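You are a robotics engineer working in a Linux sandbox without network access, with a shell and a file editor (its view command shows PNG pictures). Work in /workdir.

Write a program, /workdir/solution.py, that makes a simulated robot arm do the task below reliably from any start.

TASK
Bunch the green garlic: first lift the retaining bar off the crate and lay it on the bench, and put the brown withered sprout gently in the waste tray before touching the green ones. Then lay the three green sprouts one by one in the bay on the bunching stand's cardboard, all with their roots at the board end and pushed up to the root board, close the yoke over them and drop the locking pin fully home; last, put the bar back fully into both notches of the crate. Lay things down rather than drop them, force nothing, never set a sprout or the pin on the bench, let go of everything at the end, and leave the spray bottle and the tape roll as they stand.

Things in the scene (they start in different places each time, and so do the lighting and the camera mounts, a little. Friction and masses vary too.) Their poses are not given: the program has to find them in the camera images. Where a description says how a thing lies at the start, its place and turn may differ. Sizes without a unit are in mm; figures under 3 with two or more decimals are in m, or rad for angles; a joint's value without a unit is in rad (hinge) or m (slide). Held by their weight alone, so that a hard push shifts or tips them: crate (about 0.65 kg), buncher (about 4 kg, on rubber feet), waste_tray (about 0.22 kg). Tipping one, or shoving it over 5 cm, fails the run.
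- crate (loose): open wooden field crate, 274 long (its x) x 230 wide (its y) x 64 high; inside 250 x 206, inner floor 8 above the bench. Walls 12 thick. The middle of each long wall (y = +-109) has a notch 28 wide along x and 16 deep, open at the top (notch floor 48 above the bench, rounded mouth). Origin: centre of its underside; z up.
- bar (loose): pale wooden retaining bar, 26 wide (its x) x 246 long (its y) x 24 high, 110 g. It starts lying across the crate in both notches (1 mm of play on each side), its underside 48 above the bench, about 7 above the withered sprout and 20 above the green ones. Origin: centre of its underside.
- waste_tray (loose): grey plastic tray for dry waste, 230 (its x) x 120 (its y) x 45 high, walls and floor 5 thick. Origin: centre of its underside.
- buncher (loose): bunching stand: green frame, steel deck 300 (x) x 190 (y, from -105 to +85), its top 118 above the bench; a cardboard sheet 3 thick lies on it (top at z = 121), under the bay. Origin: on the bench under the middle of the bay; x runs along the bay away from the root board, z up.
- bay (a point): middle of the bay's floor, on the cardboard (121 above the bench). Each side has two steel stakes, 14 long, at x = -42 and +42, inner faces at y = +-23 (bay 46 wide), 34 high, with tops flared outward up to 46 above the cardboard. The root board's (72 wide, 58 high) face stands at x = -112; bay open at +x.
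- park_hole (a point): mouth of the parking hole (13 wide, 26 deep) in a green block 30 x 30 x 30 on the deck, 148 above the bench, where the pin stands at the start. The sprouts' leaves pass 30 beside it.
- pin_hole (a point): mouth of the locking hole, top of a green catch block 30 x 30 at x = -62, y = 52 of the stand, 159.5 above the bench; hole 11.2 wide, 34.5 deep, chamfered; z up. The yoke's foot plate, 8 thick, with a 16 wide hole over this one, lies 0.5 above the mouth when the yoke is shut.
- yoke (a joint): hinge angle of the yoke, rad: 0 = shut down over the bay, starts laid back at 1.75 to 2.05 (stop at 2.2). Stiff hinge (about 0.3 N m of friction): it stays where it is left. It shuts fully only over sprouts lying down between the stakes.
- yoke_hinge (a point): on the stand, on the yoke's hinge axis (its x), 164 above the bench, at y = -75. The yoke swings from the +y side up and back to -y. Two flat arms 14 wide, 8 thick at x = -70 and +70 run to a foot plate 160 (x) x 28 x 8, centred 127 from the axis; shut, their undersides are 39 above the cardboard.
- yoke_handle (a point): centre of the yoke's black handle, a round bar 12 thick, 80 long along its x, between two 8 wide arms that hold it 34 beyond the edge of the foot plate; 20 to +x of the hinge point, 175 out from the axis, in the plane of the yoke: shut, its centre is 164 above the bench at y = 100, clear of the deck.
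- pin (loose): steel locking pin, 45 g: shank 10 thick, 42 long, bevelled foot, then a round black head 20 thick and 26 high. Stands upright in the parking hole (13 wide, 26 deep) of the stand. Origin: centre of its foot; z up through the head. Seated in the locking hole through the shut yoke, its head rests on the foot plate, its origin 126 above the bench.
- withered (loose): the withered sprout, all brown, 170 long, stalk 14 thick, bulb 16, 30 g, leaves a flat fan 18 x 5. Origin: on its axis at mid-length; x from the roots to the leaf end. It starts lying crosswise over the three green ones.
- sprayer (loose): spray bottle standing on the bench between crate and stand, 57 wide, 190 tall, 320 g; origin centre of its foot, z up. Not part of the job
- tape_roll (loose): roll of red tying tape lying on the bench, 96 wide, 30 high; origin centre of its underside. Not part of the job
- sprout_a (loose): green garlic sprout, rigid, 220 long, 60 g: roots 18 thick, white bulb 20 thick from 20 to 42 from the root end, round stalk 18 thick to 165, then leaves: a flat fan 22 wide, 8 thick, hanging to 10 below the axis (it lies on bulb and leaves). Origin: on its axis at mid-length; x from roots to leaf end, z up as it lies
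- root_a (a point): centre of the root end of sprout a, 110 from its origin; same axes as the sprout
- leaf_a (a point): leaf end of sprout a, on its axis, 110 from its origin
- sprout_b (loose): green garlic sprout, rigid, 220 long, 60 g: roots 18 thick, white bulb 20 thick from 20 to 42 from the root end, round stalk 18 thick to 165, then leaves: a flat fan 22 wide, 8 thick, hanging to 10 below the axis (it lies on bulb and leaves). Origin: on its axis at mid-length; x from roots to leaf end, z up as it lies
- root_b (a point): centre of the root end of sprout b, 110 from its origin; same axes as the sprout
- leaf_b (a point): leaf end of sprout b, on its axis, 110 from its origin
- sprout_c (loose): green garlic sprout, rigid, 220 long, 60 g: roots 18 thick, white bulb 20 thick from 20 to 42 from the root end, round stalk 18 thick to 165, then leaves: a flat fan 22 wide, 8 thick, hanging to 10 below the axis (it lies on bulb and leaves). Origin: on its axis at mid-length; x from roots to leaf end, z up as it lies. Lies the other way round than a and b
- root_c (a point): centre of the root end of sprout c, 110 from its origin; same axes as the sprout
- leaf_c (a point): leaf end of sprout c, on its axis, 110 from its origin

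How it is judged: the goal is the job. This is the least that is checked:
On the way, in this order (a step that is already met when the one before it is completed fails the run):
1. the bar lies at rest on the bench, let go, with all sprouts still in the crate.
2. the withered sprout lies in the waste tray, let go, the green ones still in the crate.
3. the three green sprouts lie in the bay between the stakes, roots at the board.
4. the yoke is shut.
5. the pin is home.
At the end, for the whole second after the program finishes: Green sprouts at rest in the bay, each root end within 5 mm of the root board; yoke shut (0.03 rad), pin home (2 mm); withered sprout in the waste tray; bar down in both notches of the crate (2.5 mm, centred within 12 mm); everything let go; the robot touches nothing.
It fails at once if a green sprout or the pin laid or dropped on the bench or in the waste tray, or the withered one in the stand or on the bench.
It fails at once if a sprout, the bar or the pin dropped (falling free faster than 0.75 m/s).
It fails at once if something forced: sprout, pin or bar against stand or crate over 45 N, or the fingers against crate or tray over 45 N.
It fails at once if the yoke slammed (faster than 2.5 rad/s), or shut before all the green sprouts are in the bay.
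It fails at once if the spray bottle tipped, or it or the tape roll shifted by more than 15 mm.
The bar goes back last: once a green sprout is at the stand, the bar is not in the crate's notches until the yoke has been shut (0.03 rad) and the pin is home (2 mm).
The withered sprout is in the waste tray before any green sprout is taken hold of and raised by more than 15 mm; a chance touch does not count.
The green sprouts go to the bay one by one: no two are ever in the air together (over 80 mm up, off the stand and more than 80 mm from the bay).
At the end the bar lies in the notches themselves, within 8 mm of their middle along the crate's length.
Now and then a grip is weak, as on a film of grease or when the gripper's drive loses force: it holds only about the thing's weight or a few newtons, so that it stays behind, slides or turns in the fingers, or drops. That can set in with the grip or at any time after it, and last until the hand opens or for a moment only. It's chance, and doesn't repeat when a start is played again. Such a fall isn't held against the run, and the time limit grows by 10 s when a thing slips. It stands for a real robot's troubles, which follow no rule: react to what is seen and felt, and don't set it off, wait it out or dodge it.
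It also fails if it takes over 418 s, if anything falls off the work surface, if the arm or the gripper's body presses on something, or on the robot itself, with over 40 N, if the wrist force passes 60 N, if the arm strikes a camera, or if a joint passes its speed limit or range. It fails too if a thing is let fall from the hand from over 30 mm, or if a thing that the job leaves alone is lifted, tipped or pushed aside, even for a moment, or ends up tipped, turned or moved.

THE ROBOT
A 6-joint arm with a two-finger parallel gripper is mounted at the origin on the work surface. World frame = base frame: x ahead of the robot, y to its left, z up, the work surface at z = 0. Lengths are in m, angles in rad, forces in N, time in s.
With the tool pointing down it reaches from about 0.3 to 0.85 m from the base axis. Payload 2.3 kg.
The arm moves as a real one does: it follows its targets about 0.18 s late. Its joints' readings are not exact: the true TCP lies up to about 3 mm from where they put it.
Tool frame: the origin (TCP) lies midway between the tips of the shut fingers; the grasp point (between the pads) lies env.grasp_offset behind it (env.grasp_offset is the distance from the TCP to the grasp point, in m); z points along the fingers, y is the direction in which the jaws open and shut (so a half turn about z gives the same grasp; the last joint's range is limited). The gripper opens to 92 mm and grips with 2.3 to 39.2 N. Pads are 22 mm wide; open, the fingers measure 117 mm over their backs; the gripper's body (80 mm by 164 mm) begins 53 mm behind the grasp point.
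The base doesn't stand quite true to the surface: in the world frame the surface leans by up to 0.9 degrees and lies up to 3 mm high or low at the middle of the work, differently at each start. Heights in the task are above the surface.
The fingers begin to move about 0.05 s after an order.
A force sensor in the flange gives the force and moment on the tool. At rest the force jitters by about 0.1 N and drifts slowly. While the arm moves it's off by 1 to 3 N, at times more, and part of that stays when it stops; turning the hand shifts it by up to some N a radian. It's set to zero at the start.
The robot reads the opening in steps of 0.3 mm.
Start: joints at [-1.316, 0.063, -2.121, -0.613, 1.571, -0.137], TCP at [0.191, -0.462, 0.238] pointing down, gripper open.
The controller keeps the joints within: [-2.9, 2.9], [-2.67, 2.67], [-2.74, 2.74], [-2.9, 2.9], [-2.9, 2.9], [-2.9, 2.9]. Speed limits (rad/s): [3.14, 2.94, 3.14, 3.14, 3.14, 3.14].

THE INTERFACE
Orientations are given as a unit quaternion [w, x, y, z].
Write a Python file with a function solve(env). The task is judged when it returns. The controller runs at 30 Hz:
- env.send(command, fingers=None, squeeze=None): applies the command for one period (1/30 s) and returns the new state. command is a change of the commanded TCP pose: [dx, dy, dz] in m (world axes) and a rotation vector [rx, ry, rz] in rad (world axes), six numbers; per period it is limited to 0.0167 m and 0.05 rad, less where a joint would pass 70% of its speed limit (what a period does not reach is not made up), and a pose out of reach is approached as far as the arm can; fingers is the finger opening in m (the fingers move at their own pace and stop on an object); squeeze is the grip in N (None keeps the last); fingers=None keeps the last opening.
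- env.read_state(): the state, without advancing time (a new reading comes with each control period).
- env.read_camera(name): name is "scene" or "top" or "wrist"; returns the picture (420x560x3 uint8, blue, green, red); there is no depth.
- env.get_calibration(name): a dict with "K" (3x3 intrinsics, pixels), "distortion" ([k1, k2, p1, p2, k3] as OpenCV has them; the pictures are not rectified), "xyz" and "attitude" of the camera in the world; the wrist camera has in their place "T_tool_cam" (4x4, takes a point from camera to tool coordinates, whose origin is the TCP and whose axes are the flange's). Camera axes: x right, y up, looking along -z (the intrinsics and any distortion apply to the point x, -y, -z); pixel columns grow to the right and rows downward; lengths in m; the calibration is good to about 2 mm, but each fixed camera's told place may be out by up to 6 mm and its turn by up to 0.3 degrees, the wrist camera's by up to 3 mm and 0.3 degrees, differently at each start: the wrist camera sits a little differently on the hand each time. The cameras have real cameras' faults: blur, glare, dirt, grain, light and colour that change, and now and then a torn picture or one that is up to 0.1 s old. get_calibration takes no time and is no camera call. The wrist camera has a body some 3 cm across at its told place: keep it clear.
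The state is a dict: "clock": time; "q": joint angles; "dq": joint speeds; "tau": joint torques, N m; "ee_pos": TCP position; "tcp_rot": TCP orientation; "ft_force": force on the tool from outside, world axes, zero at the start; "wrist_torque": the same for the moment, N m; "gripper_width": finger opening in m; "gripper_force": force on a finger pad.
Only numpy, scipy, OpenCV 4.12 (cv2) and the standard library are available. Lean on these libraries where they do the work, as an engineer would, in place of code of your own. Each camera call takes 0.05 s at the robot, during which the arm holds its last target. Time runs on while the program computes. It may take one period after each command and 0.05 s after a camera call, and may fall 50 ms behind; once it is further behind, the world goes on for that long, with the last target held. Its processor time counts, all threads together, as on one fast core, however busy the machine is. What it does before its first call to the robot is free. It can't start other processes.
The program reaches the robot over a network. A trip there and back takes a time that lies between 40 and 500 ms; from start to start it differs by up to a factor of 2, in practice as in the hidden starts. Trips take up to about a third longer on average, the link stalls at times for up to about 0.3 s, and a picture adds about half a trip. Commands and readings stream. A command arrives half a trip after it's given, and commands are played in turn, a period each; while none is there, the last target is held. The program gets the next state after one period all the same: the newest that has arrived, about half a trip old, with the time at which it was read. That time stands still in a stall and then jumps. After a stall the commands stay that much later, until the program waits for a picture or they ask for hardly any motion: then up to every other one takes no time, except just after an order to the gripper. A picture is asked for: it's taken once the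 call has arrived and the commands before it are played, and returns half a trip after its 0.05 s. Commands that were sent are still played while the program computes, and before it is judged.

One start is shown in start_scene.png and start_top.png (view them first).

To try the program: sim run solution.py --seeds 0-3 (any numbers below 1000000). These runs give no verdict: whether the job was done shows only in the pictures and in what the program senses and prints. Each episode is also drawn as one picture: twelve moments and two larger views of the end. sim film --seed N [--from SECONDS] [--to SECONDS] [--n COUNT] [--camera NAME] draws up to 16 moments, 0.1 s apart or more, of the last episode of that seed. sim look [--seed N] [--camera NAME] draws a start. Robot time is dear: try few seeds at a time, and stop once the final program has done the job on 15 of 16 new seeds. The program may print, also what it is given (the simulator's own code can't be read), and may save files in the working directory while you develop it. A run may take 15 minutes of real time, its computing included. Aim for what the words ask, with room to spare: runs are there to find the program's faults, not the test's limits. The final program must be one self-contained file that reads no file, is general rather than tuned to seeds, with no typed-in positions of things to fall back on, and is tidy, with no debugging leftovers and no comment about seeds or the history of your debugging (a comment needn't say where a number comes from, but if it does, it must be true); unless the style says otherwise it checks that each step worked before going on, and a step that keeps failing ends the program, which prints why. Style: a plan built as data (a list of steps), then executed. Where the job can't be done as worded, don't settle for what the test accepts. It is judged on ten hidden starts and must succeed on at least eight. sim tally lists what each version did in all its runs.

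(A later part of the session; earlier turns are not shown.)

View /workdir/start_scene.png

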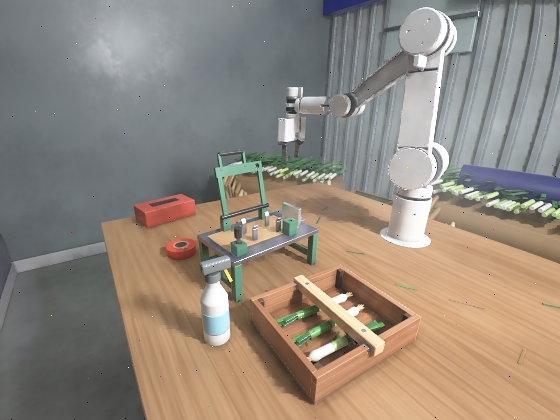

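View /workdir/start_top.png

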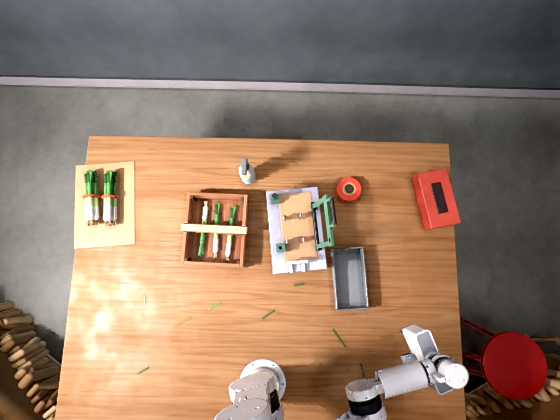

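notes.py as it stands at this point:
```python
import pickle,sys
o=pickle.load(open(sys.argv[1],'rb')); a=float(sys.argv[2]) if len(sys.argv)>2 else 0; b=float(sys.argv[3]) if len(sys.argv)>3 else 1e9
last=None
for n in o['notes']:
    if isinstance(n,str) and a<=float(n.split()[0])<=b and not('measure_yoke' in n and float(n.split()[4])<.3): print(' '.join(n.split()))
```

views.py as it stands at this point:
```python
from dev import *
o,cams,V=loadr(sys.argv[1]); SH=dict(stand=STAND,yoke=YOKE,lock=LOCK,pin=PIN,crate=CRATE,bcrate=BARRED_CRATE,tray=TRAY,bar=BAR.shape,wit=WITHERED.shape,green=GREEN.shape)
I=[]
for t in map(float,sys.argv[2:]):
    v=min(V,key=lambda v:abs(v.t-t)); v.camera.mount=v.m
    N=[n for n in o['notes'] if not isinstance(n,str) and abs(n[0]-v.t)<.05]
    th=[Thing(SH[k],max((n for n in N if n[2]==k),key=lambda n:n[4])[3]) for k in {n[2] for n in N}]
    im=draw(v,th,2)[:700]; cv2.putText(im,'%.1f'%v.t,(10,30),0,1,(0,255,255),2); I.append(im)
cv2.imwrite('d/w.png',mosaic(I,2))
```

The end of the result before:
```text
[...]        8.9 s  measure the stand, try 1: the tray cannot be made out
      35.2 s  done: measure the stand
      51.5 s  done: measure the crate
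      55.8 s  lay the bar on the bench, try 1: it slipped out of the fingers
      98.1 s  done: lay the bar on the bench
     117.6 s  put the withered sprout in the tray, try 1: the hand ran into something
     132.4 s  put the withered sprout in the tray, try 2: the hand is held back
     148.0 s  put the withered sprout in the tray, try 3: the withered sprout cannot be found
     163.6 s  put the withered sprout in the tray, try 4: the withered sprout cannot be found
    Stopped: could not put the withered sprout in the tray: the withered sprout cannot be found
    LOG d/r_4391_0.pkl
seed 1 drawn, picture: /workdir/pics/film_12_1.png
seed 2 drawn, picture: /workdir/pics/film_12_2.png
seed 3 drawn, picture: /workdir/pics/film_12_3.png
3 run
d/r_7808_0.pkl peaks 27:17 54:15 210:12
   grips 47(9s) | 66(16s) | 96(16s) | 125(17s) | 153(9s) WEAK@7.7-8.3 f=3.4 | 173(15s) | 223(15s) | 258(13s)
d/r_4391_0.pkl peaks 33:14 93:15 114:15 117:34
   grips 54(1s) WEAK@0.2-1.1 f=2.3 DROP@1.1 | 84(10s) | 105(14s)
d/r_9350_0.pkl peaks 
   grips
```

```bash
cd /workdir; python3 notes.py d/r_9350_0.pkl; python3 notes.py d/r_4391_0.pkl 0 119 | cut -c1-150; python3 views.py d/r_4391_0.pkl 0.8 7.5 12.5 40 102 113
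```

View /workdir/d/w.png

View /workdir/pics/film_12_3.png

```text
1.2 search stand [0.66]
1.2 fit survey stand 0.92 [ 526.4 -104.8 0. 0. 0. -6.2] d [-1.6 -0.9 0. 0. 0. -0.9]
1.2 search bcrate [0.62]
1.2 fit survey bcrate 0.95 [556.6 211.9 0. 0. 0. -5.8] d [ 0.6 -0.1 0. 0. 0. 1.1]
1.2 search tray [0.53]
1.2 fit survey tray 0.70 [506. 43.9 0. 0. 0. -6.2] d [-1.9 -0.3 0. 0. 0. 0.7]
9.7 search tray [0.31]
9.7 fit close_in tray 0.28 [515.5 26.9 0. 0. 0. -6. ] d [-2.8 2.2 0. 0. 0. 0.2]
13.7 search tray [0.31]
13.7 fit close_in tray 0.26 [545.7 26.6 0. 0. 0. -6.3] d [ 2.1 2.8 0. 0. 0. -0.3]
1.1 search stand [0.63]
1.1 fit survey stand 0.89 [ 587.2 -165.7 0. 0. 0. -4.7] d [-0.6 -1.8 0. 0. 0. 0.6]
1.1 search bcrate [0.6]
1.1 fit survey bcrate 0.88 [570. 203.8 0. 0. 0. 1.1] d [-2. -0.1 0. 0. 0. -0.6]
1.1 search tray [0.41]
1.1 fit survey tray 0.50 [ 623.7 -323.1 0. 0. 0. -2.3] d [-0.4 0.9 0. 0. 0. -1.1]
8.9 search tray [0.27]
8.9 fit close_in tray 0.21 [ 626.8 -324. 0. 0. 0. -2.1] d [1.2 1.2 0. 0. 0. 0.2]
12.7 search tray [0.27]
12.7 fit close_in tray 0.39 [ 618.8 -345.6 0. 0. 0. 0.1] d [0.9 0.1 0. 0. 0. 1. ]
15.9 search stand [0.59]
15.9 fit close_in stand 0.70 [ 590.2 -162.8 0. 0. 0. -4.6] d [ 0.7 -0.8 0. 0. 0. 0.1]
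25.6 fit measure_stand stand 0.77 [ 589.7 -163.2 -1.9 0.2 -0.3 -4.9] d [-0.4 -0.4 -1.9 0.2 -0.3 -0.3] mount [-0.7 -0.5 -1. 0.1 0.2 0. ]
25.6 fit measure_yoke yoke 0.30 [ 582.5 -238.5 161.8 101.6 -0.3 -4.9] d [ 0. -0. 0. 1.1 0. 0. ]
25.6 fit measure_yoke yoke 0.32 [ 582.5 -238.5 161.8 103.3 -0.3 -4.9] d [ 0. 0. 0. -0.1 0. -0. ]
25.6 fit measure_yoke yoke 0.36 [ 582.5 -238.5 161.8 106.5 -0.3 -4.9] d [ 0. -0. -0. 0.3 0. -0. ]
25.6 fit measure_yoke yoke 0.52 [ 582.5 -238.5 161.8 111.9 -0.3 -4.9] d [0. 0. 0. 2.8 0. 0. ]
25.6 fit measure_yoke yoke 0.46 [ 582.5 -238.5 161.8 114.2 -0.3 -4.9] d [0. 0. 0. 2.3 0. 0. ]
25.6 fit measure_yoke yoke 0.46 [ 582.5 -238.5 161.8 114.3 -0.3 -4.9] d [ 0. -0. 0. -0.6 0. -0. ]
25.6 fit measure_yoke yoke 0.51 [ 582.5 -238.5 161.8 112. -0.3 -4.9] d [ 0. 0. 0. -5.7 0. 0. ]
25.6 fit measure_yoke yoke 0.51 [ 582.5 -238.5 161.8 112. -0.3 -4.9] d [ 0. 0. 0. -8.5 0. 0. ]
25.6 fit measure_yoke yoke 0.51 [ 582.5 -238.5 161.8 112.1 -0.3 -4.9] d [ 0. 0. 0. -11.3 0. 0. ]
25.6 fit measure_yoke yoke 0.51 [ 582.5 -238.5 161.8 112.1 -0.3 -4.9] d [ 0. 0. 0. -14.2 0. 0. ]
34.5 feel touch True went 6.3 of 12.0 stand [ 0.1 15. 120.9] crate [ 13.7 -352.8 119.1]
39.4 search bcrate [0.55]
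39.4 fit close_in bcrate 0.80 [573. 208. -0.8 0.2 -0.3 0.9] d [-0.9 0.2 -0. 0. 0. -0.2]
43.5 fit measure_crate bcrate 0.78 [573. 208.1 -0. 0.2 -0.4 0.9] d [-0. 0.1 0.8 0. -0.1 0. ]
43.5 search bar [0.69, 0.27]
43.5 refine look_at bar 0.91 [572. 207.9 60. -0.4 -0.2 90.9] d [ 0.1 0.6 -0. 0. 0. -0. ]
43.5 refine look_at bar 0.53 [591.7 181.6 60. -0.4 -0.2 90.9] d [-14.6 0.8 -0. 0. 0. -0. ]
50.8 feel touch True went 7.4 of 12.0 stand [-48.4 368.7 71.7] crate [-0.1 0.2 70.9]
54.9 close 25.9 q6 -1.35 est -1.35
65.2 search bar [0.65, 0.45, 0.45, 0.45, 0.44, 0.43]
65.2 search bar [0.69, 0.46, 0.43, 0.42, 0.41, 0.39]
65.2 search bar [0.5, 0.39, 0.38, 0.34, 0.34, 0.34]
65.2 refine best bar 0.92 [571.3 207.6 61.3 -0. 0.7 -89.2] d [ 6.5 8.6 46.4 -0. 0.7 -0.8]
65.2 refine best bar 0.51 [ 574.3 177.6 5.7 0. 1.4 -177.5] d [ 6.2 0.2 -9.2 0. 1.4 2.5]
65.2 refine best bar 0.40 [ 599.8 255.8 9.6 0.1 -7.2 -178.6] d [-22.2 1.1 -5.3 0.1 -7.2 -1.5]
65.2 refine best bar 0.51 [577.1 227.7 45.9 -0. 12.2 180. ] d [ 3.5 1.2 31. -0. 12.2 -0. ]
65.2 refine best bar 0.59 [ 602. 208.1 0.9 0.1 -4.3 -178.3] d [-21.4 0.8 -14. 0.1 -4.3 -1.2]
65.2 refine best bar 0.61 [437.5 188.7 1.2 -0. 0.8 -89.2] d [ 3.9 -5.1 -13.7 -0. 0.8 -0.9]
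65.2 refine best bar 0.92 [571.3 207.7 61.3 -0. 0.6 -89.2] d [ 0.2 2.7 7.4 -0. 0.6 -0.8]
65.2 refine best bar 0.39 [608.6 253.5 51.8 0.1 -6.6 179.4] d [-22. -0.7 -2.1 0.1 -6.6 -0.6]
65.2 refine best bar 0.52 [568.1 361.9 70.7 0. -3.9 91.7] d [19. -3.2 16.8 0. -3.9 -0.5]
65.2 refine best bar 0.45 [607.4 207.5 55.1 0. -1.1 178.8] d [-20.8 0.3 1.2 0. -1.1 -1.2]
65.2 refine best bar 0.54 [592.9 105.6 52.4 -0. -0.7 0.9] d [-2.7 -0.1 -1.5 -0. -0.7 0.4]
65.2 refine best bar 0.40 [ 612.3 183.7 32.4 0.4 -15.5 -179.9] d [-19.6 4.1 -21.5 0.4 -15.5 -2.8]
65.2 refine best bar 0.70 [570.9 249. 63.7 -0. 1. -89.2] d [-14.6 -12.2 -76.2 -0. 1. -0.9]
65.2 refine best bar 0.41 [587.2 240.2 136.2 0. -3.8 -0.8] d [-17.4 -0.4 -3.7 0. -3.8 -1.3]
65.2 refine best bar 0.42 [ 619.5 203. 145.1 -0. -1.4 -179.8] d [-14.9 -1.2 5.2 -0. -1.4 0.2]
65.2 refine best bar 0.34 [ 548.6 151.1 144.9 0.3 7.3 -169.7] d [17.4 4. 5.1 0.3 7.3 4.5]
65.2 refine best bar 0.36 [693.4 10.4 161.1 0.1 -9.4 -89. ] d [-0.7 -1.2 21.2 0.1 -9.4 -0.7]
65.2 refine best bar 0.43 [591.6 176.8 137.6 -0. 3.7 0.1] d [-10. -0.9 -2.2 -0. 3.7 -0.4]
73.3 refine best bar 0.93 [571.1 207.7 60.4 -0. 0.4 -89.1] d [-0.2 -0.1 -0.9 -0. -0.2 0. ]
73.3 refine best bar 0.93 [571.1 207.7 60.4 -0. 0.4 -89.1] d [-0.3 -0.1 -0.9 0. 8.4 0. ]
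73.3 refine best bar 0.93 [571.2 207.7 60.4 0. 0.4 -89.1] d [-0. -0.1 -0.9 -0. -8.8 0. ]
73.3 refine best bar 0.93 [571.2 207.7 60.4 -0. 0.4 -89.1] d [-0.2 -0.1 9.1 -0. -0.2 0. ]
73.3 refine best bar 0.93 [571.1 207.7 60.4 -0. 0.4 -89.1] d [ 1.2 -0.1 9. 0. 8.4 0. ]
73.3 refine best bar 0.93 [571.2 207.7 60.4 0. 0.4 -89.1] d [-1.5 -0.1 9. -0. -8.8 0. ]
73.3 refine best bar 0.93 [571.1 207.7 60.4 -0. 0.4 -89.1] d [ -0.2 -0.1 -10.9 -0. -0.2 0. ]
73.3 refine best bar 0.93 [571.1 207.7 60.4 -0. 0.4 -89.1] d [ -1.8 -0.1 -10.8 0. 8.4 0. ]
73.3 refine best bar 0.93 [571.2 207.7 60.4 0. 0.4 -89.1] d [ 1.5 -0.1 -10.8 -0. -8.8 0. ]
83.7 feel pick False went 19.1 of 19.0 stand [-49.8 368.3 53.4] crate [-1.5 -0.1 53.7]
84.4 close 25.9 q6 -1.35 est -1.35
88.9 fit <genexpr> bar 0.91 [367. 225.2 60.2 0.4 0.8 -89.1] d [-0.3 -0.7 0.7 0. 0.5 0. ]
93.9 feel lower True went 6.8 of 9.0 stand [-253.3 368.3 2.7] crate [-204.1 20.4 3.5]
98.1 search bar [0.71, 0.28]
98.1 refine look_at bar 0.93 [367.8 224.6 7.9 0.6 0.3 -89.1] d [ 0.6 -0.7 -0. -0. 0. -0. ]
98.1 refine look_at bar 0.46 [387.5 206.4 8. 0.6 0.3 -89.1] d [19.1 -0.8 -0. -0. 0. -0. ]
101.0 search green [0.83, 0.76, 0.75]
101.0 refine see_greens green sprout 0.77 [ 570.3 156.7 16.7 -0.2 0.4 -179.3] d [ 1.4 -0.7 0. -0. 0. -0.2]
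101.0 refine see_greens green sprout 0.80 [562.9 209.6 16.8 0.2 -0.4 0.6] d [ 0.1 -0.3 0. 0. 0. -0.8]
101.0 refine see_greens green sprout 0.60 [576.9 261. 17.1 0.2 -0.4 1.2] d [-7.1 0.9 0. 0. 0. -0.2]
101.0 search wit [0.46, 0.21]
101.0 refine look_at withered sprout 0.69 [577.8 207.3 32.9 -0.4 -0.2 93.2] d [-0.7 -0.5 0. 0. 0. 0. ]
101.0 refine look_at withered sprout 0.38 [590.3 202.2 33. 0.4 0.2 -83.1] d [13.5 -0.7 -0. 0. 0. -0.9]
105.2 close 13.6 q6 -1.41 est -1.41
116.1 fit <genexpr> wit 0.67 [ 606.7 -367.2 61.7 16.3 -3.5 -1. ] d [-0.1 0.8 1. 0. -3.3 -0.1]
```

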